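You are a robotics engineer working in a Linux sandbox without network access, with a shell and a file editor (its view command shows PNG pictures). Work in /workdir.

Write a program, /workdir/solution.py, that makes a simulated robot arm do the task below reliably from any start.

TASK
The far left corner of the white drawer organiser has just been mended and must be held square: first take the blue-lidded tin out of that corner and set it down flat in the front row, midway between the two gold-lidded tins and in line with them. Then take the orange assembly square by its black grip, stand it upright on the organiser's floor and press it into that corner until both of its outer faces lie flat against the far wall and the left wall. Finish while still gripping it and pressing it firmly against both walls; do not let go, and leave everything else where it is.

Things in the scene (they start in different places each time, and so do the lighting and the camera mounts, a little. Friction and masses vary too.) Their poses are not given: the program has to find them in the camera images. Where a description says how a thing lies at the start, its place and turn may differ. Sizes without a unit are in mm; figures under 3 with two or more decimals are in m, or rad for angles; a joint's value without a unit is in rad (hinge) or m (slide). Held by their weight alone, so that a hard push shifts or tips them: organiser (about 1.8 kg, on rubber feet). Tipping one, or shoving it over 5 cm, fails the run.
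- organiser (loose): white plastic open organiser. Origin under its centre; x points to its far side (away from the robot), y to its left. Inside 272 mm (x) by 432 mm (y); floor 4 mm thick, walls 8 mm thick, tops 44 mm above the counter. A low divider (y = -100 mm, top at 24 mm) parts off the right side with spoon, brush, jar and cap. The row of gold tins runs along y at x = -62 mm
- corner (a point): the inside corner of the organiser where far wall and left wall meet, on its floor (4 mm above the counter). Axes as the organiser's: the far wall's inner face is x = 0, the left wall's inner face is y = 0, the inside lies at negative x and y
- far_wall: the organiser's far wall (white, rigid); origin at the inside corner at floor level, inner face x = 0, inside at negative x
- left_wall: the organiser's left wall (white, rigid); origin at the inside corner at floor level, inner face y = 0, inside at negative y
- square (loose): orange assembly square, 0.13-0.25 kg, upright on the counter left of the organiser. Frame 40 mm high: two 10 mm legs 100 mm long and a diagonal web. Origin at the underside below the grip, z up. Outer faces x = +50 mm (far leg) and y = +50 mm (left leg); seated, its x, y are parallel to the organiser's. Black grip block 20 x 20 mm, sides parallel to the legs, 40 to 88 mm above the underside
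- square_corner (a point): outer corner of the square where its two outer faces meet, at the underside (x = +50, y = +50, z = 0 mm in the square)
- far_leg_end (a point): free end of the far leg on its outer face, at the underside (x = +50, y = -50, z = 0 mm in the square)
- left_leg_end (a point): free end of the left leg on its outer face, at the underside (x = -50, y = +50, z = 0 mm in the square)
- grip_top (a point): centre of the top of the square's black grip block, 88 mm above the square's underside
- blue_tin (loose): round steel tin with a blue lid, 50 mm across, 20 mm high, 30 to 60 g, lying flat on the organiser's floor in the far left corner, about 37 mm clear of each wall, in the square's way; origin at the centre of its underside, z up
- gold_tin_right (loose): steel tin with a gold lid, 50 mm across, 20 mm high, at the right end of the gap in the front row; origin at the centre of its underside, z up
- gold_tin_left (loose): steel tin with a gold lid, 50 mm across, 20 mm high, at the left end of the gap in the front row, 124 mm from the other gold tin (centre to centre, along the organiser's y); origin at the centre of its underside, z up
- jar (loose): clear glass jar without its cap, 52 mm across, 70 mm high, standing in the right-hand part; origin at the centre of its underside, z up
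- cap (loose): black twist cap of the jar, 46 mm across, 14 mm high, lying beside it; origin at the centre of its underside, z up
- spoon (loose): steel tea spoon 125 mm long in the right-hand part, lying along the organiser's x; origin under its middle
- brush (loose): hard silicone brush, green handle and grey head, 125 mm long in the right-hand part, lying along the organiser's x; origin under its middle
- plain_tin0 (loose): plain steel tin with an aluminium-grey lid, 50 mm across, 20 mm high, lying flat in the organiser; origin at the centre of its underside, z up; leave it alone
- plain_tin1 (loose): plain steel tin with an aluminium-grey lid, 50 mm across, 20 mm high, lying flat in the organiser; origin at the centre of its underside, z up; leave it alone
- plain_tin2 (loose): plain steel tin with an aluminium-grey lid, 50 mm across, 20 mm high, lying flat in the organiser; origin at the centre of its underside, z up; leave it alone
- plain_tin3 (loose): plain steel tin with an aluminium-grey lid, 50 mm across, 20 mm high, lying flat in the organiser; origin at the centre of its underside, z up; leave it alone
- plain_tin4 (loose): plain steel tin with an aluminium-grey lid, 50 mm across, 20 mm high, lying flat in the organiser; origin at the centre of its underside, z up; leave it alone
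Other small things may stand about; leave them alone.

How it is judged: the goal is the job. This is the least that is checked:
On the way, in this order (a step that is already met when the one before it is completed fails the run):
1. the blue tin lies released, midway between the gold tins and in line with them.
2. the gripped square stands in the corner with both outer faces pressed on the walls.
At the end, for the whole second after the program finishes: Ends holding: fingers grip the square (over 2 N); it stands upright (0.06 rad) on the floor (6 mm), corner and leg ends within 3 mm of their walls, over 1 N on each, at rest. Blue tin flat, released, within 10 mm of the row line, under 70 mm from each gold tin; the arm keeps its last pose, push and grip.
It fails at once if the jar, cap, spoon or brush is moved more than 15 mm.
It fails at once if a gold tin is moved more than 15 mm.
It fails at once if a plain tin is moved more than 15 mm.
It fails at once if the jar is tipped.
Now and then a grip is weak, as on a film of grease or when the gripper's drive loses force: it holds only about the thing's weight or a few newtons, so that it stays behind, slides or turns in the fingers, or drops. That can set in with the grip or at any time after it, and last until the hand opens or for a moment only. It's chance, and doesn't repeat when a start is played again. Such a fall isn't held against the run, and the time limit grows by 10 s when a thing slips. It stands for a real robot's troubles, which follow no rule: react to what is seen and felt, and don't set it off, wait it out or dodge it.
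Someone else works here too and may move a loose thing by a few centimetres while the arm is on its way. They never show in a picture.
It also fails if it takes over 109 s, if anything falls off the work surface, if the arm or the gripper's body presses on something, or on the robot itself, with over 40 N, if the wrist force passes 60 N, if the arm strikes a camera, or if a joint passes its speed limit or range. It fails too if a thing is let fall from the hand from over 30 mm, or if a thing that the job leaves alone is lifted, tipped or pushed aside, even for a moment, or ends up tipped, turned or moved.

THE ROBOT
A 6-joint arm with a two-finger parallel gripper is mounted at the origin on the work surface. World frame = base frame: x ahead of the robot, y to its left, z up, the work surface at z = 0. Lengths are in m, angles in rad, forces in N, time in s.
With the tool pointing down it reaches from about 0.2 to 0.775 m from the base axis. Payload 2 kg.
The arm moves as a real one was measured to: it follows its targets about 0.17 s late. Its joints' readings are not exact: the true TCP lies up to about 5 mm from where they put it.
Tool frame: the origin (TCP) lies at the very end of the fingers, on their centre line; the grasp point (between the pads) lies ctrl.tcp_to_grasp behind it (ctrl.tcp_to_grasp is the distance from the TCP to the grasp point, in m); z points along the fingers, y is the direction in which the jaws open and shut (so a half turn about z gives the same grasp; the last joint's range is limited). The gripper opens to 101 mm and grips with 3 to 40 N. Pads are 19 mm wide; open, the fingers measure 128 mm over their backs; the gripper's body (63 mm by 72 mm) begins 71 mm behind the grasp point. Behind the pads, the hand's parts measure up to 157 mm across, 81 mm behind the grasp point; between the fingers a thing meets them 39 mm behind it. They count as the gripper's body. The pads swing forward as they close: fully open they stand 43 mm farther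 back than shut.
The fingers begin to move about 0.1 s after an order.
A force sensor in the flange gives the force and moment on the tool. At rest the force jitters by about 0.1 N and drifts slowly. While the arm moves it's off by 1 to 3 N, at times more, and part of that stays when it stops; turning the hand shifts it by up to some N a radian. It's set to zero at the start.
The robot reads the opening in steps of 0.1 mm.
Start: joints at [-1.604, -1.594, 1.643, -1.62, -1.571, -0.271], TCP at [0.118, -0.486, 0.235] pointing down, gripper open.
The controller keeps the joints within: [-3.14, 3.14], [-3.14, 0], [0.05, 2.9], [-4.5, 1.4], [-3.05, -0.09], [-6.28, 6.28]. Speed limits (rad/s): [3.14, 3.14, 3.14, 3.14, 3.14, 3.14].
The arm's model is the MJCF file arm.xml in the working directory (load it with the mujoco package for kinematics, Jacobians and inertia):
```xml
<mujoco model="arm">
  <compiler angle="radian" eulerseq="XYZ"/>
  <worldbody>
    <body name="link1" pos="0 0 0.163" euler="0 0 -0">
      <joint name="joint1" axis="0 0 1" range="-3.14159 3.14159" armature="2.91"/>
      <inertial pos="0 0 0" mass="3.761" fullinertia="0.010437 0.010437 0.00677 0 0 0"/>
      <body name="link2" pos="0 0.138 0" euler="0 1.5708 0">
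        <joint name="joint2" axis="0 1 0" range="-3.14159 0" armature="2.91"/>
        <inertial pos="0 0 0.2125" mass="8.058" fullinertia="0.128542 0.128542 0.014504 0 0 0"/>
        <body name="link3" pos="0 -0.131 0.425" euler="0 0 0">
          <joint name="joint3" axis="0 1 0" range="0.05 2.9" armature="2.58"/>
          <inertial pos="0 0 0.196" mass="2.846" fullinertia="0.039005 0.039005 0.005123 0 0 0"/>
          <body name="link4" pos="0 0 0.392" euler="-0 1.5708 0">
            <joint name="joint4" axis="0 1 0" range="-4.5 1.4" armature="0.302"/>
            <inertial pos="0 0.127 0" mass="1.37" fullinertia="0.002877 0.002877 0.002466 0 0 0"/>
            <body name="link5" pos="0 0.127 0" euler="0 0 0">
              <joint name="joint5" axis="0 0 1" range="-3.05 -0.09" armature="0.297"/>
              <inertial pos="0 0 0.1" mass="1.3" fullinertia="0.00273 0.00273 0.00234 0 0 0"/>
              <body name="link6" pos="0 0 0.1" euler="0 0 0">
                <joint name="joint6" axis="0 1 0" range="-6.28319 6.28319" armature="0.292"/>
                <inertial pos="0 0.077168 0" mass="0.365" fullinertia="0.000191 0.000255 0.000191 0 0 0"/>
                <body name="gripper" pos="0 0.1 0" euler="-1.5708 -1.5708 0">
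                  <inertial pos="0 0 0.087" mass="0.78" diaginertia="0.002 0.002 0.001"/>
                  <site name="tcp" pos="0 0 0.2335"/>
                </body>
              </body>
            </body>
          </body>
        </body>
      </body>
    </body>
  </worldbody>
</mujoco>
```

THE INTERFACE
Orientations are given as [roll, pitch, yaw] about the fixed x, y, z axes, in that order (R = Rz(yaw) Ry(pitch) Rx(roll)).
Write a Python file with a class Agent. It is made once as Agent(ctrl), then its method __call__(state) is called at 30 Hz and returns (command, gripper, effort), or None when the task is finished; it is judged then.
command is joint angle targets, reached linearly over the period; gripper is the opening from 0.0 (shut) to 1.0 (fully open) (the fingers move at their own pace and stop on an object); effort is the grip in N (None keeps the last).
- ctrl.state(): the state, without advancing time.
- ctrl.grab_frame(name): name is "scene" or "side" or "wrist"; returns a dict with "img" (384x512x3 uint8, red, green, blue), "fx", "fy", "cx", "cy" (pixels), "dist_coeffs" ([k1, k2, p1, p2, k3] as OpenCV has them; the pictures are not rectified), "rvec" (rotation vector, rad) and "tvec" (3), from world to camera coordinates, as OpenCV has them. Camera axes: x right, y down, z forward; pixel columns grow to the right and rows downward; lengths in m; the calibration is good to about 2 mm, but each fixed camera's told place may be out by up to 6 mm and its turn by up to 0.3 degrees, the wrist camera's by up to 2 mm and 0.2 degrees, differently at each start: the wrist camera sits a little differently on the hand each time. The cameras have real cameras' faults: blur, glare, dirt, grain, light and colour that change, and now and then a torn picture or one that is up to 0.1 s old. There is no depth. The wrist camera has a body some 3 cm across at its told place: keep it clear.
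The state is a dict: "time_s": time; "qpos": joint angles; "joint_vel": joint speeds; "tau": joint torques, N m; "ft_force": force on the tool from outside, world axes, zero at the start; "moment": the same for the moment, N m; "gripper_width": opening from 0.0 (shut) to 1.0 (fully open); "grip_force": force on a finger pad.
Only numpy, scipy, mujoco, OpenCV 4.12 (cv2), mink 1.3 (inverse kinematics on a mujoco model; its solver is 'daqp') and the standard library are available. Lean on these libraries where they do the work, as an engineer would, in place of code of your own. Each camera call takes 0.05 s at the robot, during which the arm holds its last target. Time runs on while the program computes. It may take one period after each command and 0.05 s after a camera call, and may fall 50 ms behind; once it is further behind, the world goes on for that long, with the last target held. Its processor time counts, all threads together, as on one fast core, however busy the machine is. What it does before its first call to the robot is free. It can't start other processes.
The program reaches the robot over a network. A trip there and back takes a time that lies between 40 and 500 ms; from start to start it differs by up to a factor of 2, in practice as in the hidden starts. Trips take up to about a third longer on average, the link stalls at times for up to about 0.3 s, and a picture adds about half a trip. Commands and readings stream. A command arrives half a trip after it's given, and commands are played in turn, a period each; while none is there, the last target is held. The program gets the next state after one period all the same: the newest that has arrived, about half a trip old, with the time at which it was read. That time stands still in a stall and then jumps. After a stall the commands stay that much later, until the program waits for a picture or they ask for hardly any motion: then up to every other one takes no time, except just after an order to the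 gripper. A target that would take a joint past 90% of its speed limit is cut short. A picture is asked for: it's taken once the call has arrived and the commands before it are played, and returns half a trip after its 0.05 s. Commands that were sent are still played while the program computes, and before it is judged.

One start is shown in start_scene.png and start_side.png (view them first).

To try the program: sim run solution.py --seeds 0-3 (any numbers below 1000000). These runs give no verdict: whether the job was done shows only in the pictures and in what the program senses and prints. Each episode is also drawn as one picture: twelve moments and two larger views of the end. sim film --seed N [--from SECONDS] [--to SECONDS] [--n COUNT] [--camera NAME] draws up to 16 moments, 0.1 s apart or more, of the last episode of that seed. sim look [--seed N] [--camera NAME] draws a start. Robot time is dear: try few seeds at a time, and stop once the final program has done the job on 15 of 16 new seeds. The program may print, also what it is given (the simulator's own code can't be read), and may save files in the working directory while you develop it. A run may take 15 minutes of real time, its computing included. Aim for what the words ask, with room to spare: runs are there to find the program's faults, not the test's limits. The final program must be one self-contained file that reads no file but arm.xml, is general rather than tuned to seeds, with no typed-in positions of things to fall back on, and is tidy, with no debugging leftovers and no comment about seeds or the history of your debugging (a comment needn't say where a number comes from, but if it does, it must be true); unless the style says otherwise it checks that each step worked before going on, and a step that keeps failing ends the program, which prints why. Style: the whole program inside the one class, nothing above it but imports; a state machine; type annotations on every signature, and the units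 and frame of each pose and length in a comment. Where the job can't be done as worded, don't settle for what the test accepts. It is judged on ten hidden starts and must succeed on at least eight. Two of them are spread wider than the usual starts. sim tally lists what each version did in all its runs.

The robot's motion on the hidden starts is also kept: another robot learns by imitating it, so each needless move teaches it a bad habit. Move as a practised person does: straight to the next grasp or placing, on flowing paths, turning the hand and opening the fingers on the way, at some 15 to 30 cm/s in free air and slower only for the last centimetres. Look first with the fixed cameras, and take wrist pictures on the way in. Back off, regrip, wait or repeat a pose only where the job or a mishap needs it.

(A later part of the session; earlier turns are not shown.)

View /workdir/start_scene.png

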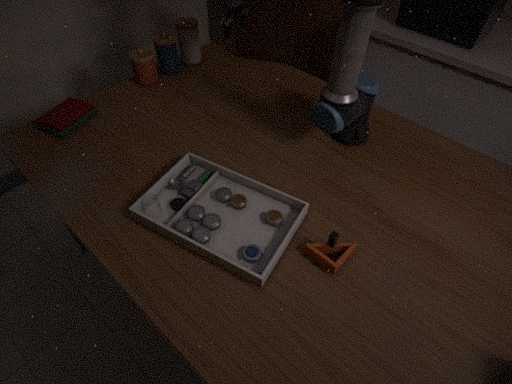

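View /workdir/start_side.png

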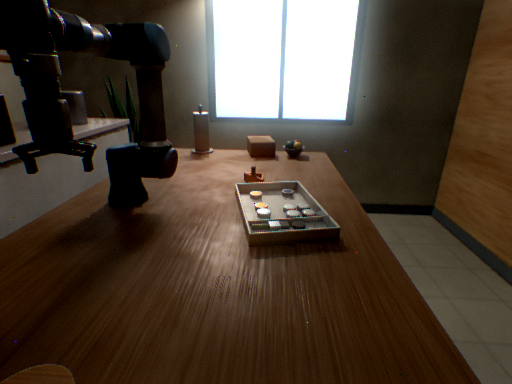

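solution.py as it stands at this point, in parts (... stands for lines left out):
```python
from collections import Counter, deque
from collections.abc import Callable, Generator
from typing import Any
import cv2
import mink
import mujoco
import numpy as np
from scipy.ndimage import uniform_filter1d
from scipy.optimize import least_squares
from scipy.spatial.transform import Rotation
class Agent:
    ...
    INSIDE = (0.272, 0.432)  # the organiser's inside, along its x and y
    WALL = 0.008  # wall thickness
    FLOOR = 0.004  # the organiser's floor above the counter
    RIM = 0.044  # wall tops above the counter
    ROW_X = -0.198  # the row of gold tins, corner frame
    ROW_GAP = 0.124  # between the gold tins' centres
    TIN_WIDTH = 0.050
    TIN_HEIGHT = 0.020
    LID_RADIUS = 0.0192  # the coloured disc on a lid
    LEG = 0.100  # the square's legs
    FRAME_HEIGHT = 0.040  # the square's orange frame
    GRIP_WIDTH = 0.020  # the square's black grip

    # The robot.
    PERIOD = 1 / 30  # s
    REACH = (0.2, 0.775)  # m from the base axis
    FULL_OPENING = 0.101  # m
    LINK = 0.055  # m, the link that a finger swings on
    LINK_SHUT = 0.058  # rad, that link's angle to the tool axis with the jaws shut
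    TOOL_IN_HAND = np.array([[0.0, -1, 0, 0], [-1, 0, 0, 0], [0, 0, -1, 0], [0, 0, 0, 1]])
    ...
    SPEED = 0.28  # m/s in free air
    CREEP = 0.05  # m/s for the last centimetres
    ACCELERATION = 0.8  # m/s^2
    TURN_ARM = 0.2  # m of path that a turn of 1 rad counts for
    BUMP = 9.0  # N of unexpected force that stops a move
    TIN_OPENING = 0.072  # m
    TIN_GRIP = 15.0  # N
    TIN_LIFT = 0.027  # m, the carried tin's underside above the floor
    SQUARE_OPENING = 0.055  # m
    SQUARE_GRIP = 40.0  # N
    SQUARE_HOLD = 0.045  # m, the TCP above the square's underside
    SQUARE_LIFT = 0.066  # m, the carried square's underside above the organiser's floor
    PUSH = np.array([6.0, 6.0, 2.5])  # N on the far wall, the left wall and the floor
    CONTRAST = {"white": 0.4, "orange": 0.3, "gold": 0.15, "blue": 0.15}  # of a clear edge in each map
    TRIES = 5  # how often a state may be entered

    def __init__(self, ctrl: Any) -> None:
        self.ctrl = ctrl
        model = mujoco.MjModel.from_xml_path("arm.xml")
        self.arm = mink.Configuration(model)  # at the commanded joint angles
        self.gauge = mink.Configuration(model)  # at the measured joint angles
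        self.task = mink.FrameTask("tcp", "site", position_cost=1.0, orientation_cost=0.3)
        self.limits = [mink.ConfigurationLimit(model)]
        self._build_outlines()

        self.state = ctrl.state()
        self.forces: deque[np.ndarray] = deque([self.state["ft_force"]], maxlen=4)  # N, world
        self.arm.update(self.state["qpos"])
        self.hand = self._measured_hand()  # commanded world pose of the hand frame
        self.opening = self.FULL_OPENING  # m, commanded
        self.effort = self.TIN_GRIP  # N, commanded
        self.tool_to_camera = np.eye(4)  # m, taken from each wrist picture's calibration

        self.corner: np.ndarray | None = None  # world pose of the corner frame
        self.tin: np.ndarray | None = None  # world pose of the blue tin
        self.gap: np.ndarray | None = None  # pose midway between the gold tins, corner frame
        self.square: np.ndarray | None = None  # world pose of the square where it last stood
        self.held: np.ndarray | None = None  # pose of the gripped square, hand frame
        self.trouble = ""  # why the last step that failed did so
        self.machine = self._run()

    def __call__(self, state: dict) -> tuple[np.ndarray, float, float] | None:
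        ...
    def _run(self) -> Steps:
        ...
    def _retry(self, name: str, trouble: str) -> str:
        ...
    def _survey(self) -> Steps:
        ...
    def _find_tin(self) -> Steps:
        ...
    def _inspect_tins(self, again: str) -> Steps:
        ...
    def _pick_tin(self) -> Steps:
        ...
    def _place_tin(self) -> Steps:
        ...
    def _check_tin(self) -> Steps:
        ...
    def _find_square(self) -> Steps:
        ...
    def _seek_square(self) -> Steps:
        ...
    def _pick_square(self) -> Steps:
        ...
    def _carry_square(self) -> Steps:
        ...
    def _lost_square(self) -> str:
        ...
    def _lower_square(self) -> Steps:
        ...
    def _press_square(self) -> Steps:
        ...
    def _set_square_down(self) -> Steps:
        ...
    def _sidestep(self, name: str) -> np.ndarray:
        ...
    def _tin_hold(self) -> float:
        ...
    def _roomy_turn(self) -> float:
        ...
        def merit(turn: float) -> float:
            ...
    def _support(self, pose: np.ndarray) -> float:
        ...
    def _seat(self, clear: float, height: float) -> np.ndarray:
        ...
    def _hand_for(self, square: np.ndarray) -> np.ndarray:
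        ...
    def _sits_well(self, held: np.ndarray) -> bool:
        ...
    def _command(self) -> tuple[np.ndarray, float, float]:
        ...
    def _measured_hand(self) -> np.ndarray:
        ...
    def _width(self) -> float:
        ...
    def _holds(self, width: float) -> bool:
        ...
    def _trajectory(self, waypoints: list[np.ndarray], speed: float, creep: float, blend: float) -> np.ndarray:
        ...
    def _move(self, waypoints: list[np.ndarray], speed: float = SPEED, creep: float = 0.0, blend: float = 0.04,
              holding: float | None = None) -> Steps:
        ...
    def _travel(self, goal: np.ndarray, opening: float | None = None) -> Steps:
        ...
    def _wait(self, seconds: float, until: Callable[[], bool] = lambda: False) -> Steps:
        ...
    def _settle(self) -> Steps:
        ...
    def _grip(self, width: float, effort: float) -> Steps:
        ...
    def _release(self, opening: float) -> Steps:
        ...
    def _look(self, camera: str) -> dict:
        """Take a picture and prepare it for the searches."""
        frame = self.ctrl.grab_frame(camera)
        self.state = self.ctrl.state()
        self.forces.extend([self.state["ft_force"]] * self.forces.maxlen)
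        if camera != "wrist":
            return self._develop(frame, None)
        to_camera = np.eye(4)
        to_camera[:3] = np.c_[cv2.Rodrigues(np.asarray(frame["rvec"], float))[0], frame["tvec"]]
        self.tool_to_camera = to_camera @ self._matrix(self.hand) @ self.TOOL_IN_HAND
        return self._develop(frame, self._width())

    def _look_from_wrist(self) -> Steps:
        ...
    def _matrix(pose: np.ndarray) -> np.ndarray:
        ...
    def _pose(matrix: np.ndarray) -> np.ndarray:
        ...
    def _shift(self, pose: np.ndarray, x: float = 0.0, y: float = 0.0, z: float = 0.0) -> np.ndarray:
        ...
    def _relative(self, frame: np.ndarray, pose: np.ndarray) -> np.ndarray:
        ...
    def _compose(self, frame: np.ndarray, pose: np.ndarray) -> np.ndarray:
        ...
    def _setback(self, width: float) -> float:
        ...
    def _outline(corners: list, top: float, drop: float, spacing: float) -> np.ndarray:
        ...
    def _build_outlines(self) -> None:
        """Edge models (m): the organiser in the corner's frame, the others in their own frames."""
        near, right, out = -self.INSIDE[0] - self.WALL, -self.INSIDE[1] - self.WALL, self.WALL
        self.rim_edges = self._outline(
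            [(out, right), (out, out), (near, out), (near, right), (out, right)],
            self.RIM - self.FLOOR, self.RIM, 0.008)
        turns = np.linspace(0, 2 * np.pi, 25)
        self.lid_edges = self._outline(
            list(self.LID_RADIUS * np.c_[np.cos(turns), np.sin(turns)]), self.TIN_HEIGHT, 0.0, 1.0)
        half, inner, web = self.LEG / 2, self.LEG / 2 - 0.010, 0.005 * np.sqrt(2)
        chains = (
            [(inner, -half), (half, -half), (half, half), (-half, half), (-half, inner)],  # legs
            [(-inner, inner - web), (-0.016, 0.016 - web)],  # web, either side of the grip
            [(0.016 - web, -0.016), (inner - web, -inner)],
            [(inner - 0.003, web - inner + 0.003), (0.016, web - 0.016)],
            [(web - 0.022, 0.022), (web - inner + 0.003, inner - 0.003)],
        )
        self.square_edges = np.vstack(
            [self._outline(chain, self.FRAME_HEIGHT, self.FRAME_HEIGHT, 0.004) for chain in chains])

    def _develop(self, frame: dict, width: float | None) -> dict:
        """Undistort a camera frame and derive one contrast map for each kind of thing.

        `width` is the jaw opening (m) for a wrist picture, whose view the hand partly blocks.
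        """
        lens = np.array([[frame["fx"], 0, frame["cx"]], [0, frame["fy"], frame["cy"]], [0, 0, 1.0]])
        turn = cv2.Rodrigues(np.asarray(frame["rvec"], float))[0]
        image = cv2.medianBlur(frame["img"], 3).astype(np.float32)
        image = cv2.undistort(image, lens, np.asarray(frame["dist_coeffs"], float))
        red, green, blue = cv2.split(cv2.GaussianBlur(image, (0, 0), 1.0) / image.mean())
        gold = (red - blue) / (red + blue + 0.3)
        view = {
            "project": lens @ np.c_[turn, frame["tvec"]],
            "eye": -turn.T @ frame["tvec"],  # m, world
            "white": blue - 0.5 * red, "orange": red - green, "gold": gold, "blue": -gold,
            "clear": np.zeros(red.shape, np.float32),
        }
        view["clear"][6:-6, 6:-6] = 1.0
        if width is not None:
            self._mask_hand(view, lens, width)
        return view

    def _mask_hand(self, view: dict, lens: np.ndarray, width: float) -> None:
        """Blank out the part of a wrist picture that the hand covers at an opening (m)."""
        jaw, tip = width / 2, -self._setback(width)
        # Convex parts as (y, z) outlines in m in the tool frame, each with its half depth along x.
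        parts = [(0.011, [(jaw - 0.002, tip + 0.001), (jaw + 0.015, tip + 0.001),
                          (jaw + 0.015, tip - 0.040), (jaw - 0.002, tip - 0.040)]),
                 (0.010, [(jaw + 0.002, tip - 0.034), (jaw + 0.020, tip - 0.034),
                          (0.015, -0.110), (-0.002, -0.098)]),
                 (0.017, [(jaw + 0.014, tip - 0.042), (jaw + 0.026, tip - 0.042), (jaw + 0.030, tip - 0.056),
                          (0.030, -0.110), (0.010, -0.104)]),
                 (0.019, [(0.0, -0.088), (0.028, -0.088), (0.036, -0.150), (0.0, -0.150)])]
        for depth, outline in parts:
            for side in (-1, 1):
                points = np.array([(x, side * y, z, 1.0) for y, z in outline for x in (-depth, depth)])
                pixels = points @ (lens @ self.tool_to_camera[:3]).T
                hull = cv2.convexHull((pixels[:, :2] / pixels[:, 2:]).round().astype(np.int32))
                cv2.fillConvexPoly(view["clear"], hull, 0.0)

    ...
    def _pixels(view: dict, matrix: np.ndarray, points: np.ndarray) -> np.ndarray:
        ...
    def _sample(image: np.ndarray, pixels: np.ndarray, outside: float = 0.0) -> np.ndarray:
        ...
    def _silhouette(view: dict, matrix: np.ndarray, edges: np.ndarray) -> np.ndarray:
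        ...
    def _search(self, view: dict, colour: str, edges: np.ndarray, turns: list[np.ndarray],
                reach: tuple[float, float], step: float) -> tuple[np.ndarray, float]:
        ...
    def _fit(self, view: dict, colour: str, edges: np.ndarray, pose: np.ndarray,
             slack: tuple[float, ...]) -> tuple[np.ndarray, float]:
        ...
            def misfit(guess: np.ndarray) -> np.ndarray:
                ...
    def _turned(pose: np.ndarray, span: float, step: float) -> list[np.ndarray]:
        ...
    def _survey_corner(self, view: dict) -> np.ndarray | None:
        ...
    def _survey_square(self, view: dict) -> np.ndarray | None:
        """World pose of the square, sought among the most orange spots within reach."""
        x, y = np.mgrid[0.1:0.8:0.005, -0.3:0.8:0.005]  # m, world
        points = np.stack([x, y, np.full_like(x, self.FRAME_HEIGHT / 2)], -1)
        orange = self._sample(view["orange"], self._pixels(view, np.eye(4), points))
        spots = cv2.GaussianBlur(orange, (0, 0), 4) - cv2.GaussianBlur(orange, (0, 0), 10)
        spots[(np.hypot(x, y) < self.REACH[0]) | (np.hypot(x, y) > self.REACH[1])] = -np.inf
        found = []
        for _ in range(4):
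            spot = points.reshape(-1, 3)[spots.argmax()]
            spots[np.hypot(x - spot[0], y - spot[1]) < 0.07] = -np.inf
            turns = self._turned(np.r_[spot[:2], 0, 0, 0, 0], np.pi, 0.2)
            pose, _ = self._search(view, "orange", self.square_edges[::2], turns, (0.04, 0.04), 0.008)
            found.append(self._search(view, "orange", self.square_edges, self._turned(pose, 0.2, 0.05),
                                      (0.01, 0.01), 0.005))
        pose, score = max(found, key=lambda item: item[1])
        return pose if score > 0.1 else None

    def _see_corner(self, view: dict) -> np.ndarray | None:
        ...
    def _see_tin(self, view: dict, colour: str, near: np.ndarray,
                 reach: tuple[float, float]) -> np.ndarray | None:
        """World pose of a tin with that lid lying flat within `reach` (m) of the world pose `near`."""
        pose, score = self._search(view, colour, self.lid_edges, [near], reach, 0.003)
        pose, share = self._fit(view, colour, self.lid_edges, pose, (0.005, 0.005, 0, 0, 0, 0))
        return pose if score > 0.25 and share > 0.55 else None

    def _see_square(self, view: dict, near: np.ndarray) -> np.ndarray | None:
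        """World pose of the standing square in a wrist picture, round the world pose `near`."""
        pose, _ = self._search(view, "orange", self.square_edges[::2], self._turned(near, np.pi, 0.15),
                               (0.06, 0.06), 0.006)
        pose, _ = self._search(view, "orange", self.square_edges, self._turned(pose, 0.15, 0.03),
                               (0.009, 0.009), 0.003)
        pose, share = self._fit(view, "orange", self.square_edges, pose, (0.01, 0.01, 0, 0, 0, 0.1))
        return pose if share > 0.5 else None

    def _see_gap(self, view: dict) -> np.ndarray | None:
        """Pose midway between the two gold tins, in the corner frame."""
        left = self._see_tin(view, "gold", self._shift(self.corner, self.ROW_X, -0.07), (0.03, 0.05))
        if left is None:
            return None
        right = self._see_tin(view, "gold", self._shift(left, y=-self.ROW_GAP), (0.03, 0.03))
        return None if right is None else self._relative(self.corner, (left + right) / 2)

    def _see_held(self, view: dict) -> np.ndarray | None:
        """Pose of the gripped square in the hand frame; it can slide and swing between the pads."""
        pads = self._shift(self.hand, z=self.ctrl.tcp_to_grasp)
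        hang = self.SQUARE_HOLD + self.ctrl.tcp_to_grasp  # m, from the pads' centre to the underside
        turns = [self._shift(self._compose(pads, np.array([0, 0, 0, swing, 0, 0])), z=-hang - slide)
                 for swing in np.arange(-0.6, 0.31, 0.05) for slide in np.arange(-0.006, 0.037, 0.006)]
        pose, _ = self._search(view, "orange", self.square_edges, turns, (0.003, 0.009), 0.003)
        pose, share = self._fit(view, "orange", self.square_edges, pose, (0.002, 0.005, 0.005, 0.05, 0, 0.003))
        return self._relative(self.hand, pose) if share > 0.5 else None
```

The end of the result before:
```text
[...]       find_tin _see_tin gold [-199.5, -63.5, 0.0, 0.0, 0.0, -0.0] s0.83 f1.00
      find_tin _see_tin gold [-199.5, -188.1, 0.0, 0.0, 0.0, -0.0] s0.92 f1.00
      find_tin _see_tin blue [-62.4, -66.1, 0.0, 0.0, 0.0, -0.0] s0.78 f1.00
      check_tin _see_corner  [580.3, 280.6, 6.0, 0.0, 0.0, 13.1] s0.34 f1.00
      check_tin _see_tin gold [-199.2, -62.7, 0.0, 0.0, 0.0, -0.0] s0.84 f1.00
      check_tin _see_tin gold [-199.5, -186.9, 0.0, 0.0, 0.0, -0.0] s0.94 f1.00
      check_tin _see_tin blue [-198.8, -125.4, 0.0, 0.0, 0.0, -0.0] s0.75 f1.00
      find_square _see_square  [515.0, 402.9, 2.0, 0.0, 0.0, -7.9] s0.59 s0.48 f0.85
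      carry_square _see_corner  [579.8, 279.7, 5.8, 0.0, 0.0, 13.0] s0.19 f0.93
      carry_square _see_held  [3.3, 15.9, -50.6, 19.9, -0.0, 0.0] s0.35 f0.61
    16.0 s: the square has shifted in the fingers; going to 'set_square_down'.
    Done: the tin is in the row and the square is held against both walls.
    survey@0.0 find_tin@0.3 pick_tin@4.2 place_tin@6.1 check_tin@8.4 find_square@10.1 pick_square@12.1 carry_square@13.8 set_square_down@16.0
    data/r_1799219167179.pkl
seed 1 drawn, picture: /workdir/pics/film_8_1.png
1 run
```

```bash
cd /workdir; cat > dev/rv.py <<'E'
import sys,glob,pickle,cv2,numpy as np
sys.path.insert(0,'.'); from solution import Agent
np.set_printoptions(precision=2,suppress=True,linewidth=200)
def load(i=-1):
    return pickle.load(open(sorted(glob.glob('data/r_*'))[i] if isinstance(i,int) else i,'rb'))
def agent(L):
    class C:
        tcp_to_grasp=.015
        def state(s): return L[0]['st']
    return Agent(C())
def view(A,p):
    A.ctrl.grab_frame=lambda n:p['F']; A.ctrl.state=lambda:p['st']
    for k in('hand','corner','square','held','gap'): setattr(A,k,p[k])
    return A._look(p['cam'])
def und(F,v):
    K=np.array([[F['fx'],0,F['cx']],[0,F['fy'],F['cy']],[0,0,1]]); im=cv2.undistort(F['img'],K,F['dist_coeffs']); im=cv2.resize(im,None,fx=2,fy=2)
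    cs,_=cv2.findContours(cv2.resize((v['clear']>.5).astype(np.uint8),None,fx=2,fy=2),cv2.RETR_LIST,cv2.CHAIN_APPROX_NONE); cv2.drawContours(im,cs,-1,(255,255,0),1); return im
def draw(A,im,v,e,p,c=(0,255,0)):
    if p is None: return
    M=A._matrix(p)
    for u in A._pixels(v,M,A._silhouette(v,M,e)):
        if abs(u).max()<1e4: cv2.circle(im,(int(2*u[0]+1),int(2*u[1]+1)),1,c,-1)
def table(L,names,every=3):
    A=agent(L)
    for i,l in enumerate(L):
        if l['name'] in names and i%every==0:
            A.state=s=l['st']; m=A._measured_hand(); c=l['corner']; R=A._matrix(c)[:3,:3]
            print('%.2f %-12s'%(s['time_s'],l['name']),'cmd',A._relative(c,l['hand'])[:3]*1e3,'meas',A._relative(c,m)[:3]*1e3,'F',s['ft_force']@R,'M',s['moment']@R*10,'w %.1f g %.1f'%(s['gripper_width']*101,s['grip_force']))
E
python - <<'E'
import sys; sys.path.insert(0,'dev')
from rv import *
L,P=load(); A=agent(L); ims=[]
for p in P[1:]:
    v=view(A,p); im=und(p['F'],v); ims.append(im)
draw(A,im,v,A.square_edges,A._compose(A.hand,A._see_held(v))); draw(A,im,v,A.square_edges,A._compose(A.hand,A.held),(0,0,255))
cv2.imwrite('pics/a.png',np.vstack([np.hstack(ims[:2]),np.hstack(ims[2:4])])[...,::-1])
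table(L,('pick_tin','place_tin','pick_square','carry_square'))
E
```

View /workdir/pics/a.png

```text
3.82 pick_tin     cmd [-88.33 -94.99 134.46] meas [ -93.96 -101.    135.65] F [ 1.16  0.64 -0.72] M [ 1.02 -0.99 -0.05] w 72.0 g 0.0
4.38 pick_tin     cmd [-87.66 -94.24 132.06] meas [-88.4  -95.03 134.64] F [-0.08  0.32 -0.51] M [ 0.21 -0.18 -0.03] w 72.0 g 0.0
4.48 pick_tin     cmd [-85.27 -91.57 123.55] meas [-88.4  -95.04 134.63] F [-0.33  0.3  -0.39] M [ 0.22 -0.26 -0.07] w 72.0 g 0.0
4.58 pick_tin     cmd [-80.78 -86.57 107.59] meas [-88.39 -95.03 134.58] F [-0.24  0.31 -0.18] M [ 0.14 -0.17 -0.01] w 72.0 g 0.0
4.68 pick_tin     cmd [-74.44 -79.51  84.95] meas [-88.15 -94.84 134.04] F [-0.24  0.22 -0.05] M [ 0.05 -0.05 -0.14] w 72.0 g 0.0
4.78 pick_tin     cmd [-68.03 -72.36  59.68] meas [-87.18 -93.92 131.06] F [ 0.01 -0.16  0.57] M [-0.17  0.07  0.02] w 72.0 g 0.0
4.88 pick_tin     cmd [-63.99 -67.86  37.95] meas [-84.74 -91.43 123.06] F [-0.17 -0.5   1.26] M [-0.28  0.14  0.04] w 72.0 g 0.0
4.98 pick_tin     cmd [-62.59 -66.3   23.3 ] meas [-80.45 -86.86 108.43] F [-1.36 -1.14  2.21] M [-0.26  0.16 -0.06] w 72.0 g 0.0
5.08 pick_tin     cmd [-62.42 -66.11  15.39] meas [-74.66 -80.64  87.88] F [-0.29  1.36  0.84] M [ 0.04 -0.18  0.01] w 72.0 g 0.0
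5.18 pick_tin     cmd [-62.42 -66.11  10.24] meas [-69.09 -74.33  64.74] F [0.36 0.37 1.03] M [ 0.4  -0.55 -0.04] w 72.0 g 0.0
5.28 pick_tin     cmd [-62.42 -66.11   5.24] meas [-65.33 -69.78  43.87] F [-0.21  0.07 -1.02] M [ 0.49 -0.6  -0.11] w 72.0 g 0.0
5.38 pick_tin     cmd [-62.42 -66.11   0.54] meas [-63.57 -67.42  28.49] F [-0.06  0.02 -0.99] M [ 0.4  -0.5   0.08] w 72.0 g 0.0
5.48 pick_tin     cmd [-62.42 -66.11  -2.21] meas [-62.86 -66.52  18.66] F [ 0.27  0.78 -0.1 ] M [ 0.23 -0.32 -0.03] w 72.0 g 0.0
5.58 pick_tin     cmd [-62.42 -66.11  -2.68] meas [-62.56 -66.23  12.04] F [0.02 0.28 0.36] M [ 0.1  -0.18 -0.05] w 72.0 g 0.0
5.68 pick_tin     cmd [-62.42 -66.11  -2.68] meas [-62.47 -66.17   6.52] F [0.32 0.56 0.16] M [ 0.05 -0.24  0.02] w 72.0 g 0.0
5.78 pick_tin     cmd [-62.42 -66.11  -2.68] meas [-62.45 -66.12   1.93] F [ 0.41 -0.07 -0.15] M [ 0.02 -0.2   0.11] w 72.0 g 0.0
5.88 pick_tin     cmd [-62.42 -66.11  -2.68] meas [-62.52 -66.12  -0.95] F [-0.08  0.61 -0.06] M [ 0.07 -0.25  0.02] w 72.0 g 0.0
5.98 pick_tin     cmd [-62.42 -66.11  -2.68] meas [-62.46 -66.12  -2.1 ] F [-0.77  0.46  0.05] M [ 0.12 -0.28 -0.08] w 63.8 g 0.0
6.08 pick_tin     cmd [-62.42 -66.11  -2.68] meas [-62.42 -66.12  -2.47] F [-0.03  0.18  0.43] M [-0.05 -0.03 -0.07] w 51.1 g 0.0
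6.18 place_tin    cmd [-62.42 -66.11  -1.32] meas [-62.25 -66.13  -2.36] F [-1.63  0.43  4.41] M [ 0.27  3.51 -0.13] w 49.5 g 14.2
6.28 place_tin    cmd [-62.44 -66.13   5.05] meas [-62.25 -66.1   -2.39] F [-1.87  0.62  4.32] M [ 0.27  4.16 -0.13] w 49.5 g 14.2
6.38 place_tin    cmd [-63.99 -67.25  14.2 ] meas [-62.24 -66.13  -2.39] F [-2.    0.68  4.55] M [ 0.25  4.23 -0.1 ] w 49.5 g 14.2
6.48 place_tin    cmd [-71.24 -72.52  20.5 ] meas [-62.3  -66.14  -2.25] F [ 0.28  0.36 -0.38] M [ 0.15 -0.76 -0.  ] w 49.5 g 15.0
6.58 place_tin    cmd [-85.98 -83.24  23.63] meas [-62.57 -66.13  -0.57] F [ 0.13  0.43 -0.88] M [ 0.16 -0.33  0.09] w 49.5 g 15.1
6.68 place_tin    cmd [-106.58  -98.11   24.31] meas [-62.84 -66.32   4.95] F [-0.43  0.12 -1.37] M [ 0.48 -0.63 -0.12] w 49.5 g 15.1
6.78 place_tin    cmd [-130.11 -112.96   24.32] meas [-64.94 -67.95  12.32] F [ 0.7   1.39 -1.05] M [ 0.93 -1.29  0.06] w 49.5 g 15.1
6.88 place_tin    cmd [-154.7  -122.68   24.32] meas [-71.95 -73.19  18.45] F [ 1.69  1.15 -0.88] M [ 1.25 -1.56  0.1 ] w 49.5 g 15.1
6.98 place_tin    cmd [-176.82 -125.64   23.72] meas [-85.27 -83.1   22.16] F [ 0.88  0.68 -0.52] M [ 0.82 -1.38  0.06] w 49.5 g 15.1
7.08 place_tin    cmd [-192.01 -125.77   20.28] meas [-103.91  -96.55   23.89] F [0.95 0.83 0.09] M [ 0.17 -0.97  0.11] w 49.5 g 15.1
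7.18 place_tin    cmd [-198.46 -125.77   13.55] meas [-126.11 -109.99   24.5 ] F [-0.12  0.73 -1.54] M [-0.58 -0.59  0.08] w 49.5 g 15.1
7.28 place_tin    cmd [-199.51 -125.77    7.12] meas [-149.53 -119.44   24.68] F [-0.07 -1.52 -1.01] M [-0.94  0.19 -0.03] w 49.5 g 15.1
7.38 place_tin    cmd [-199.51 -125.77    2.11] meas [-170.68 -123.81   23.71] F [-1.05 -0.25 -0.33] M [-0.43  0.91  0.07] w 49.5 g 15.1
7.48 place_tin    cmd [-199.51 -125.77   -1.56] meas [-186.01 -125.23   20.21] F [-0.02  0.37  0.66] M [-0.11  1.26  0.11] w 49.5 g 15.1
7.58 place_tin    cmd [-199.51 -125.77   -2.68] meas [-194.36 -125.63   14.54] F [-0.19  0.21 -0.31] M [0.01 0.75 0.13] w 49.5 g 15.1
7.68 place_tin    cmd [-199.51 -125.77   -2.68] meas [-197.78 -125.75    8.64] F [ 0.19 -0.57  0.18] M [0.03 0.07 0.11] w 49.5 g 15.1
7.78 place_tin    cmd [-199.51 -125.77   -2.68] meas [-198.99 -125.78    3.48] F [-0.02 -0.42  0.13] M [ 0.02 -0.07  0.03] w 49.5 g 15.1
7.88 place_tin    cmd [-199.51 -125.77   -2.68] meas [-199.32 -125.76   -0.01] F [ 0.48 -0.06 -0.49] M [ 0.02 -0.32  0.03] w 49.5 g 15.1
7.98 place_tin    cmd [-199.51 -125.77   -2.68] meas [-199.55 -125.74   -1.83] F [ 0.56 -0.42  0.25] M [-0.09 -0.16  0.21] w 49.5 g 15.1
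8.08 place_tin    cmd [-199.51 -125.77   -2.68] meas [-199.57 -125.77   -2.44] F [0.49 0.01 0.38] M [ 0.02 -0.19  0.08] w 49.5 g 15.1
8.18 place_tin    cmd [-199.51 -125.77   -2.68] meas [-199.57 -125.75   -2.64] F [0.93 0.07 0.3 ] M [-0.03 -0.26  0.12] w 49.5 g 15.1
8.28 place_tin    cmd [-199.51 -125.77   -2.68] meas [-199.58 -125.75   -2.71] F [0.48 0.32 0.23] M [ 0.03 -0.2   0.06] w 49.5 g 15.1
8.38 place_tin    cmd [-199.51 -125.77   -2.68] meas [-199.58 -125.77   -2.73] F [0.37 0.26 0.59] M [-0.    0.09  0.13] w 50.0 g 4.1
12.15 pick_square  cmd [-41.1  120.68 120.52] meas [-41.21 120.39 120.99] F [-1.13 -0.72 -0.07] M [ 0.19 -0.11 -0.06] w 55.0 g 0.0
12.25 pick_square  cmd [-40.42 122.44 116.6 ] meas [-41.17 120.48 121.03] F [-0.83 -0.68  0.09] M [ 0.04 -0.16 -0.12] w 55.0 g 0.0
12.35 pick_square  cmd [-38.71 126.91 106.02] meas [-41.19 120.44 120.98] F [-1.   -0.98  0.24] M [ 0.1  -0.14 -0.08] w 55.0 g 0.0
12.45 pick_square  cmd [-36.84 131.78  88.07] meas [-41.17 120.49 120.91] F [-1.1  -0.89  0.62] M [ 0.01 -0.05 -0.1 ] w 55.0 g 0.0
12.55 pick_square  cmd [-36.09 133.73  69.32] meas [-40.87 121.05 119.85] F [-0.85 -0.71  1.21] M [-0.19 -0.   -0.1 ] w 55.0 g 0.0
12.65 pick_square  cmd [-36.02 133.91  57.39] meas [-39.96 123.12 115.29] F [-1.13 -0.18  1.77] M [-0.31  0.11 -0.22] w 55.0 g 0.0
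12.75 pick_square  cmd [-36.02 133.91  51.05] meas [-38.45 126.85 105.32] F [-2.41 -0.72  1.68] M [ 0.08 -0.09 -0.22] w 55.0 g 0.0
12.85 pick_square  cmd [-36.02 133.91  46.06] meas [-36.98 130.57  90.05] F [-0.56  0.72  0.57] M [ 0.51 -0.3  -0.14] w 55.0 g 0.0
12.95 pick_square  cmd [-36.02 133.91  42.26] meas [-36.38 132.68  73.77] F [-0.66  0.04  0.85] M [ 0.41 -0.26 -0.12] w 55.0 g 0.0
13.05 pick_square  cmd [-36.02 133.91  41.03] meas [-36.21 133.49  61.56] F [-1.37  0.69  0.25] M [ 0.28 -0.21 -0.12] w 55.0 g 0.0
13.15 pick_square  cmd [-36.02 133.91  41.  ] meas [-36.11 133.76  53.49] F [-1.37  0.25  0.84] M [ 0.1  -0.07 -0.19] w 55.0 g 0.0
13.25 pick_square  cmd [-36.02 133.91  41.  ] meas [-36.06 133.86  47.71] F [0.19 0.71 0.64] M [ 0.07 -0.14 -0.17] w 55.0 g 0.0
13.35 pick_square  cmd [-36.02 133.91  41.  ] meas [-36.06 133.88  43.82] F [-0.57 -0.2   0.45] M [ 0.04 -0.03 -0.12] w 55.0 g 0.0
13.45 pick_square  cmd [-36.02 133.91  41.  ] meas [-36.09 133.86  41.91] F [-0.93 -0.26  0.66] M [ 0.14 -0.34 -0.22] w 54.6 g 0.0
13.55 pick_square  cmd [-36.02 133.91  41.  ] meas [-36.09 133.94  41.26] F [-0.57  0.23  0.39] M [ 0.1  -0.21 -0.09] w 42.5 g 0.0
13.65 pick_square  cmd [-36.02 133.91  41.  ] meas [-36.07 133.91  41.11] F [-0.59  0.09  0.36] M [ 0.17 -0.14 -0.11] w 29.8 g 0.0
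13.75 carry_square cmd [-36.02 133.91  41.19] meas [-35.92 133.99  41.31] F [0.21 0.01 2.1 ] M [-0.93 -2.   -0.29] w 19.1 g 36.0
13.85 carry_square cmd [-36.02 133.91  43.79] meas [-35.88 134.02  41.33] F [-1.89  0.63  3.53] M [ 0.33  2.44 -0.21] w 19.1 g 36.4
13.95 carry_square cmd [-36.02 133.91  53.01] meas [-35.89 134.01  41.33] F [-1.92  0.48  3.73] M [ 0.32  2.47 -0.18] w 19.1 g 36.4
14.05 carry_square cmd [-36.02 133.91  70.05] meas [-35.88 134.01  41.34] F [-1.37  0.72  2.97] M [ 0.59  1.53 -0.19] w 19.1 g 36.4
14.15 carry_square cmd [-36.13 133.14  89.32] meas [-36.06 133.93  41.61] F [-0.36  0.05 -2.47] M [ 0.34 -0.   -0.09] w 19.1 g 35.7
14.25 carry_square cmd [-36.76 128.67 102.61] meas [-36.4  133.81  44.41] F [-1.29 -0.49 -2.2 ] M [ 0.05  0.07 -0.05] w 19.1 g 35.7
14.35 carry_square cmd [-38.2  118.48 109.22] meas [-36.43 133.8   53.11] F [-1.12 -0.18 -3.23] M [ 0.13  0.08 -0.11] w 19.1 g 35.7
14.45 carry_square cmd [-40.61 101.45 110.96] meas [-36.18 133.7   67.96] F [-1.9   1.3  -3.38] M [ 0.38 -0.1  -0.17] w 19.1 g 35.7
14.55 carry_square cmd [-43.92  78.05 111.  ] meas [-36.08 132.56  84.7 ] F [-1.33  0.94 -2.49] M [ 1.02 -0.16 -0.13] w 19.1 g 35.7
14.65 carry_square cmd [-47.58  52.13 111.  ] meas [-36.7  128.08  97.9 ] F [-0.96  0.31 -1.82] M [ 1.4  -0.15 -0.12] w 19.1 g 35.7
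14.75 carry_square cmd [-51.26  26.09 111.  ] meas [-38.09 118.36 105.68] F [-0.55  0.93 -2.69] M [ 1.87 -0.29 -0.21] w 19.1 g 35.7
14.85 carry_square cmd [-54.94   0.06 111.  ] meas [-40.33 102.45 109.1 ] F [-0.83  1.41 -0.9 ] M [ 1.67 -0.11 -0.23] w 19.1 g 35.7
14.95 carry_square cmd [-58.48 -24.94 111.  ] meas [-43.27  80.92 110.31] F [-1.22  0.06 -2.88] M [ 0.8  -0.09 -0.11] w 19.1 g 35.7
15.05 carry_square cmd [-61.31 -44.99 111.  ] meas [-46.61  56.44 110.7 ] F [-0.48  1.1  -1.91] M [ 0.23 -0.02 -0.2 ] w 19.1 g 35.7
15.15 carry_square cmd [-63.1  -57.64 111.  ] meas [-50.11  30.87 110.82] F [-1.01 -0.24 -2.73] M [ 0.11 -0.07 -0.16] w 19.1 g 35.7
15.25 carry_square cmd [-63.86 -63.02 111.  ] meas [-53.75   5.15 110.88] F [-0.35  0.3  -2.86] M [-0.36  0.02 -0.  ] w 19.1 g 35.7
15.35 carry_square cmd [-64. -64. 111.] meas [-57.23 -19.1  110.85] F [ 0.65 -0.89 -2.  ] M [-1.22  0.08 -0.07] w 19.1 g 35.7
15.45 carry_square cmd [-64. -64. 111.] meas [-60.18 -39.   110.87] F [-0.82 -0.66 -2.21] M [-1.71  0.22 -0.04] w 19.1 g 35.7
15.55 carry_square cmd [-64. -64. 111.] meas [-62.28 -52.57 110.84] F [-0.53  0.13 -2.31] M [-1.74  0.28 -0.04] w 19.1 g 35.7
```

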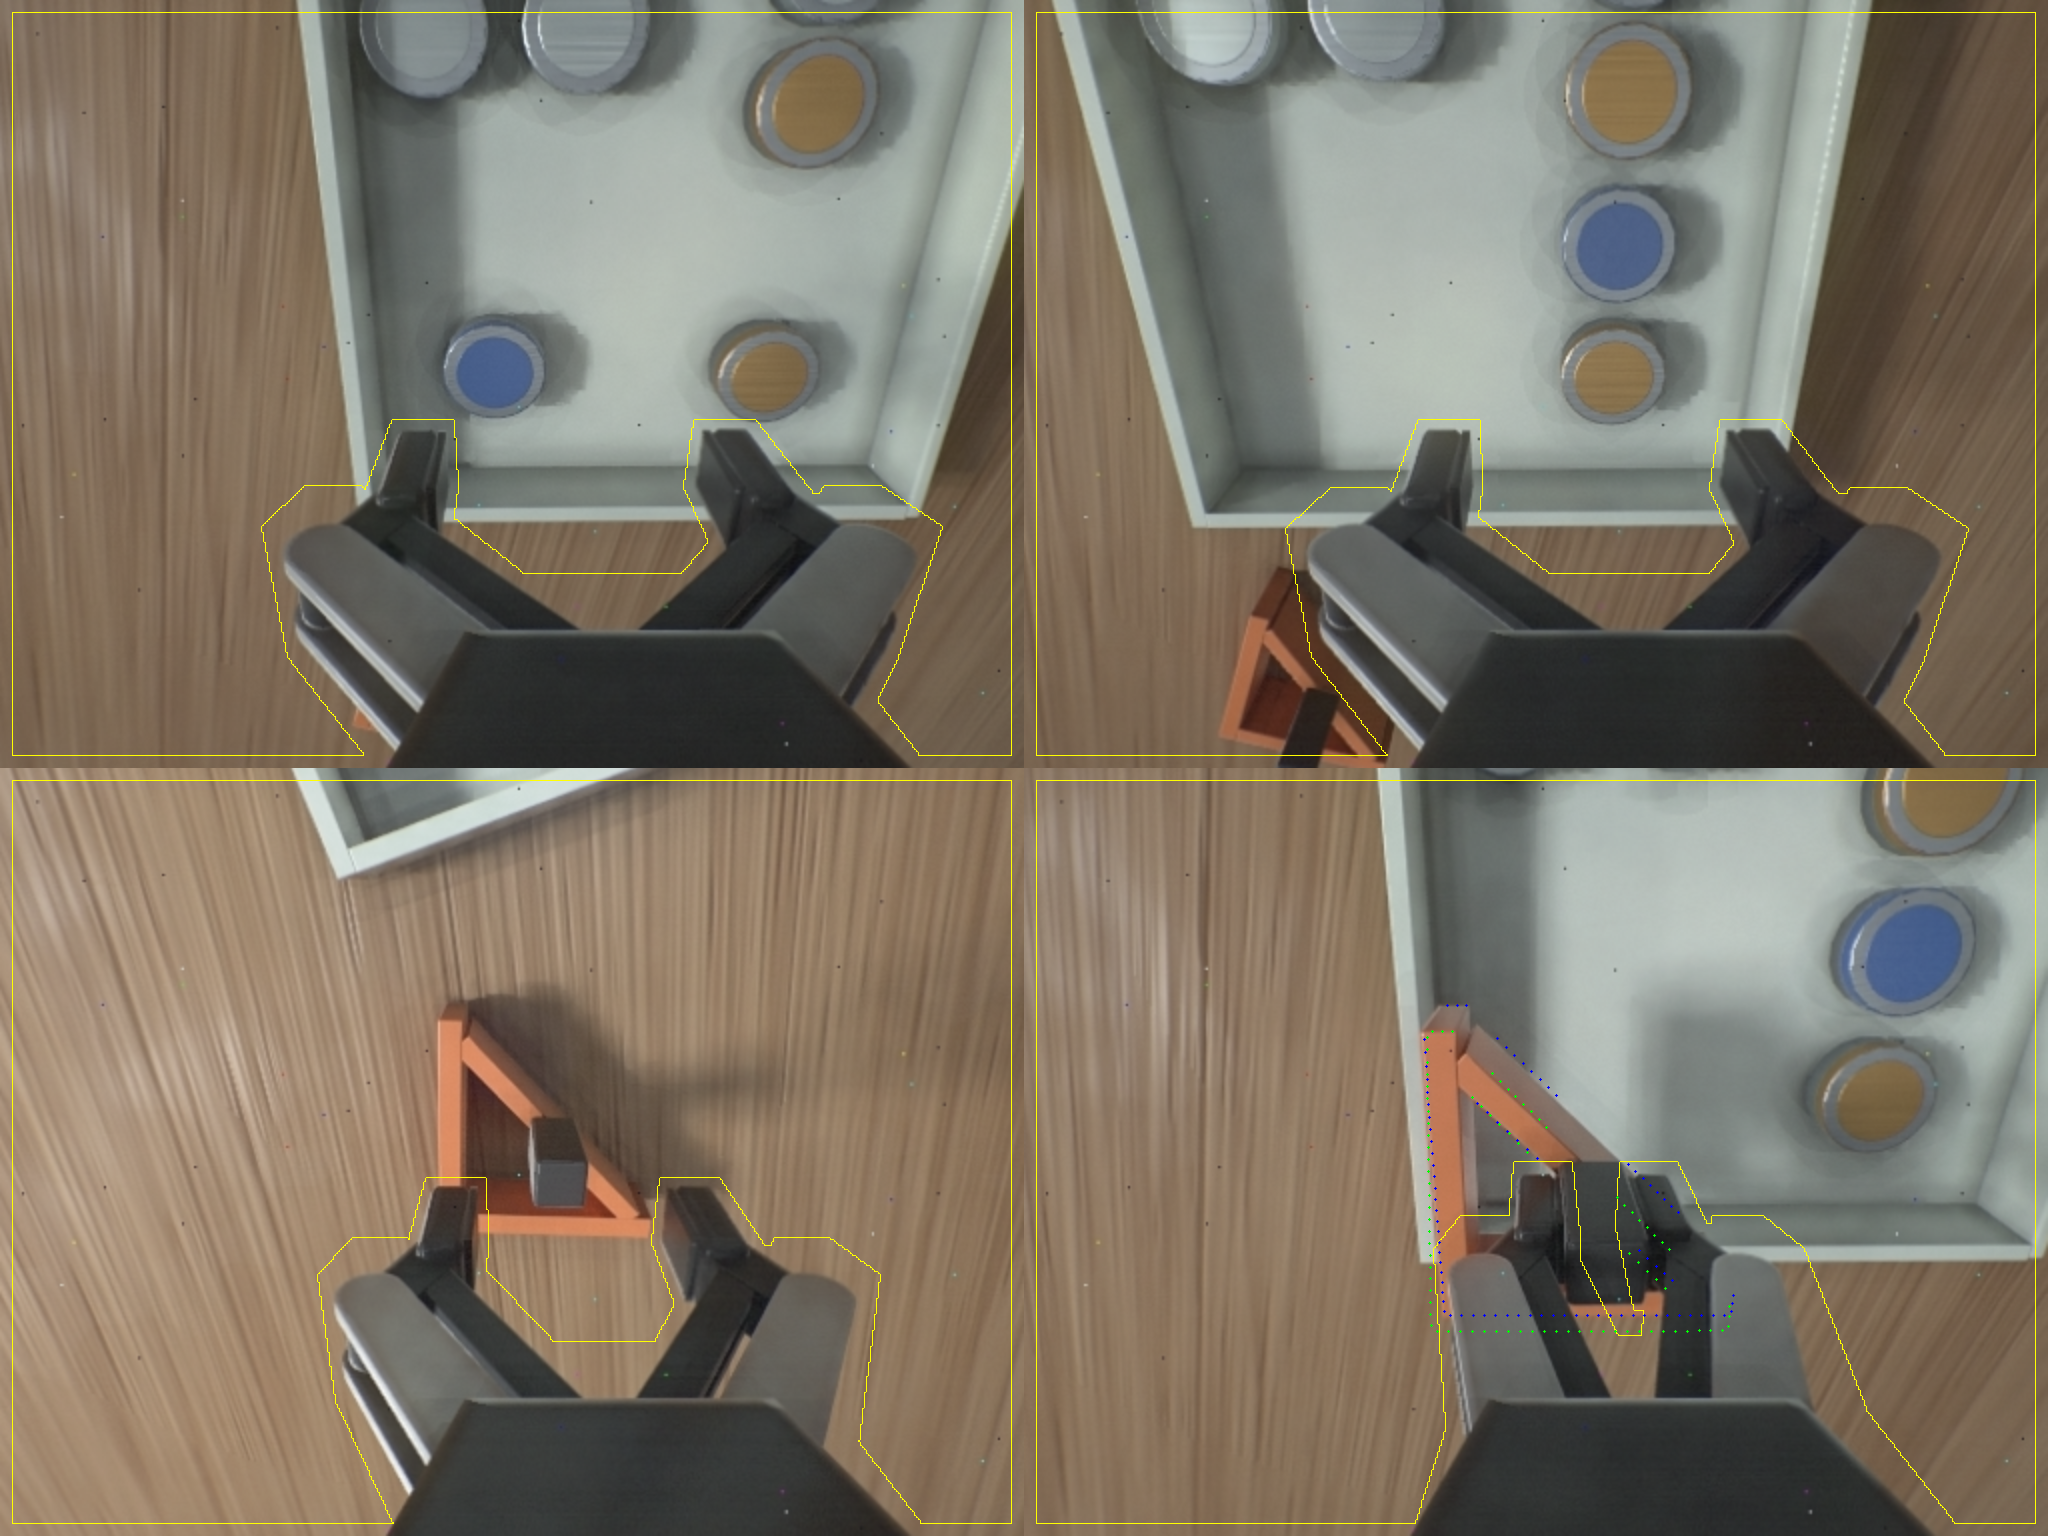

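```bash
cd /workdir; python - <<'E'
s=open('solution.py').read()
a=s.index('        chains = ('); b=s.index('    def _develop')
s=s[:a]+'''        legs = [(inner, -half), (half, -half), (half, half), (-half, half), (-half, inner)]
        web_out = ([(-0.036, 0.036 - web), (-0.016, 0.016 - web)], [(0.016 - web, -0.016), (0.036 - web, -0.036)])
        web_in = ([(0.036, web - 0.036), (0.016, web - 0.016)], [(web - 0.016, 0.016), (web - 0.036, 0.036)])
        legs_in = [(-0.028, inner), (inner, inner), (inner, -0.028)]
        # The frame's silhouette for the far camera, its top face for the near one.
        self.square_edges = np.vstack(
            [self._outline(chain, self.FRAME_HEIGHT, self.FRAME_HEIGHT, 0.004) for chain in (legs, *web_out, *web_in)])
        self.top_edges = np.vstack(
            [self._outline(chain, self.FRAME_HEIGHT, 0.0, 0.004) for chain in (legs, legs_in, *web_out, *web_in)])
        # Between closed fingers, the grip's top against the left leg shows any swing of the square.
        self.held_edges = np.vstack([
            self.top_edges,
            self._outline([(-0.008, 0.010), (0.008, 0.010)], self.GRIP_TOP, 0.0, 0.001),
            self._outline([(0.006, half), (-0.020, half)], self.FRAME_HEIGHT, 0.0, 0.002)])

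'''+s[b:]
s=s.replace('''    GRIP_WIDTH = 0.020  # the square's black grip
''','''    GRIP_WIDTH = 0.020  # the square's black grip
    GRIP_TOP = 0.088  # above the square's underside
''')
s=s.replace('''"orange": red - green, "gold": gold, "blue": -gold,''','''"orange": red - 1.3 * green + 0.3 * blue,
            "face": red - 0.4 * (green + blue), "gold": gold, "blue": -gold,''')
s=s.replace('"orange": 0.3, ','"orange": 0.25, "face": 0.3, ')
s=s.replace('(-0.002, -0.098)]','(0.003, -0.098)]').replace('[(0.0, -0.088), (0.028, -0.088)','[(0.0, -0.099), (0.028, -0.099)').replace('(jaw + 0.015, tip - 0.040), (jaw - 0.002, tip - 0.040)]','(jaw + 0.015, tip - 0.040), (jaw - 0.002, tip - 0.032)]').replace('[(jaw + 0.002, tip - 0.034), (jaw + 0.020','[(jaw + 0.004, tip - 0.034), (jaw + 0.020')
a=s.index('    def _see_square'); 
t=s[a:].replace('"orange", self.square_edges','"face", self.top_edges')
b=t.index('    def _see_held'); t=t[:b]+t[b:].replace('top_edges','held_edges').replace('self._relative(self.hand, pose)','self._relative(view["hand"], pose)').replace('self._shift(self.hand,','self._shift(view["hand"],')
s=s[:a]+t
s=s.replace('''        self.tool_to_camera = to_camera @ self._matrix(self.hand) @ self.TOOL_IN_HAND
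        return self._develop(frame, self._width())''','''        hand = self._measured_hand()
        self.tool_to_camera = to_camera @ self._matrix(hand) @ self.TOOL_IN_HAND
        return self._develop(frame, self._width()) | {"hand": hand}''')
open('solution.py','w').write(s)
E
cat > dev/tv2.py <<'E'
import sys; sys.path.insert(0,'dev')
from rv import *
L,P=load(); A=agent(L); S=[]
of=A._fit; os_=A._search
def f(*a,**k):
    r=of(*a,**k); S.append('f%.2f'%r[1]); return r
def s_(*a,**k):
    r=os_(*a,**k); S.append('s%.2f'%r[1]); return r
A._fit=f; A._search=s_
def rep(n,p):
    print(n,None if p is None else p*[1e3,1e3,1e3,57.3,57.3,57.3],' '.join(S)); S.clear(); return p
if __name__=='__main__':
  ims=[]
  for fn in sorted(glob.glob('data/c_*')):
    for tag,F,s in pickle.load(open(fn,'rb')):
        if tag not in('scene','scene2','sqhi','sqlo'): continue
        v=view(A,dict(F=F,st=s,cam='scene' if 'sce' in tag else 'wrist',hand=None,corner=None,square=None,held=None,gap=None))
        if 'sce' in tag: sq=rep(tag,A._survey_square(v)); sq[2]=.002
        else: rep(tag,A._see_square(v,sq))
  v=view(A,P[-1]); im=und(P[-1]['F'],v); h=rep('held',A._see_held(v)); draw(A,im,v,A.held_edges,A._compose(v['hand'],h))
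  cv2.imwrite('pics/a.png',cv2.resize(im[180:680,340:840,::-1],None,fx=2,fy=2))
E
python dev/tv2.py
```

View /workdir/pics/a.png

```text
scene [517.14 398.37   0.     0.     0.    -5.73] s0.75 s0.67 s0.74 s0.67 s0.16 s0.12 s0.50 s0.42
scene2 [517.14 398.37   0.     0.     0.    -5.73] s0.75 s0.68 s0.74 s0.68 s0.18 s0.13 s0.52 s0.67
sqhi [514.69 402.9    2.     0.     0.    -8.01] s0.69 s0.73 f0.74
sqlo [514.17 402.77   2.     0.     0.    -7.93] s0.60 s0.58 f0.68
scene [457.75 310.99   0.     0.     0.     2.87] s0.65 s0.57 s0.12 s0.11 s0.14 s0.11 s0.12 s0.09
scene2 [457.75 310.99   0.     0.     0.     2.87] s0.67 s0.57 s0.08 s0.08 s0.11 s0.09 s0.09 s0.07
sqhi [470.65 309.75   2.     0.     0.     0.58] s0.71 s0.65 f0.97
sqlo [470.2  309.66   2.     0.     0.     0.54] s0.56 s0.50 f0.93
scene [549.77 283.52   0.     0.     0.     8.6 ] s0.55 s0.46 s0.04 s0.03 s0.02 s0.02 s0.39 s0.33
scene2 [546.87 282.68   0.     0.     0.     8.6 ] s0.56 s0.47 s0.03 s0.02 s0.03 s0.03 s0.03 s0.03
sqhi [536.24 268.84   2.     0.     0.     8.55] s0.74 s0.70 f0.93
sqlo [535.88 269.04   2.     0.     0.     8.69] s0.65 s0.60 f1.00
scene [377.94 308.52   0.     0.     0.    17.19] s0.62 s0.56 s0.66 s0.56 s0.06 s0.04 s0.07 s0.06
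scene2 [377.97 309.74   0.     0.     0.    14.32] s0.62 s0.53 s0.64 s0.53 s0.07 s0.07 s0.05 s0.05
sqhi [395.85 301.06   2.     0.     0.    15.65] s0.77 s0.68 f1.00
sqlo [395.5  300.95   2.     0.     0.    15.67] s0.68 s0.58 f0.98
scene [444.   430.     0.     0.     0.    -5.73] s0.62 s0.59 s0.66 s0.59 s0.02 s0.02 s0.03 s0.03
scene2 [444.   430.     0.     0.     0.    -5.73] s0.63 s0.59 s0.67 s0.59 s0.03 s0.02 s0.04 s0.03
sqhi [454.23 429.37   2.     0.     0.    -7.52] s0.82 s0.76 f0.99
sqlo [454.01 429.39   2.     0.     0.    -7.5 ] s0.60 s0.62 f0.99
held [  1.64   1.36 -46.34   1.17  -0.     0.02] s0.41 f0.86
```

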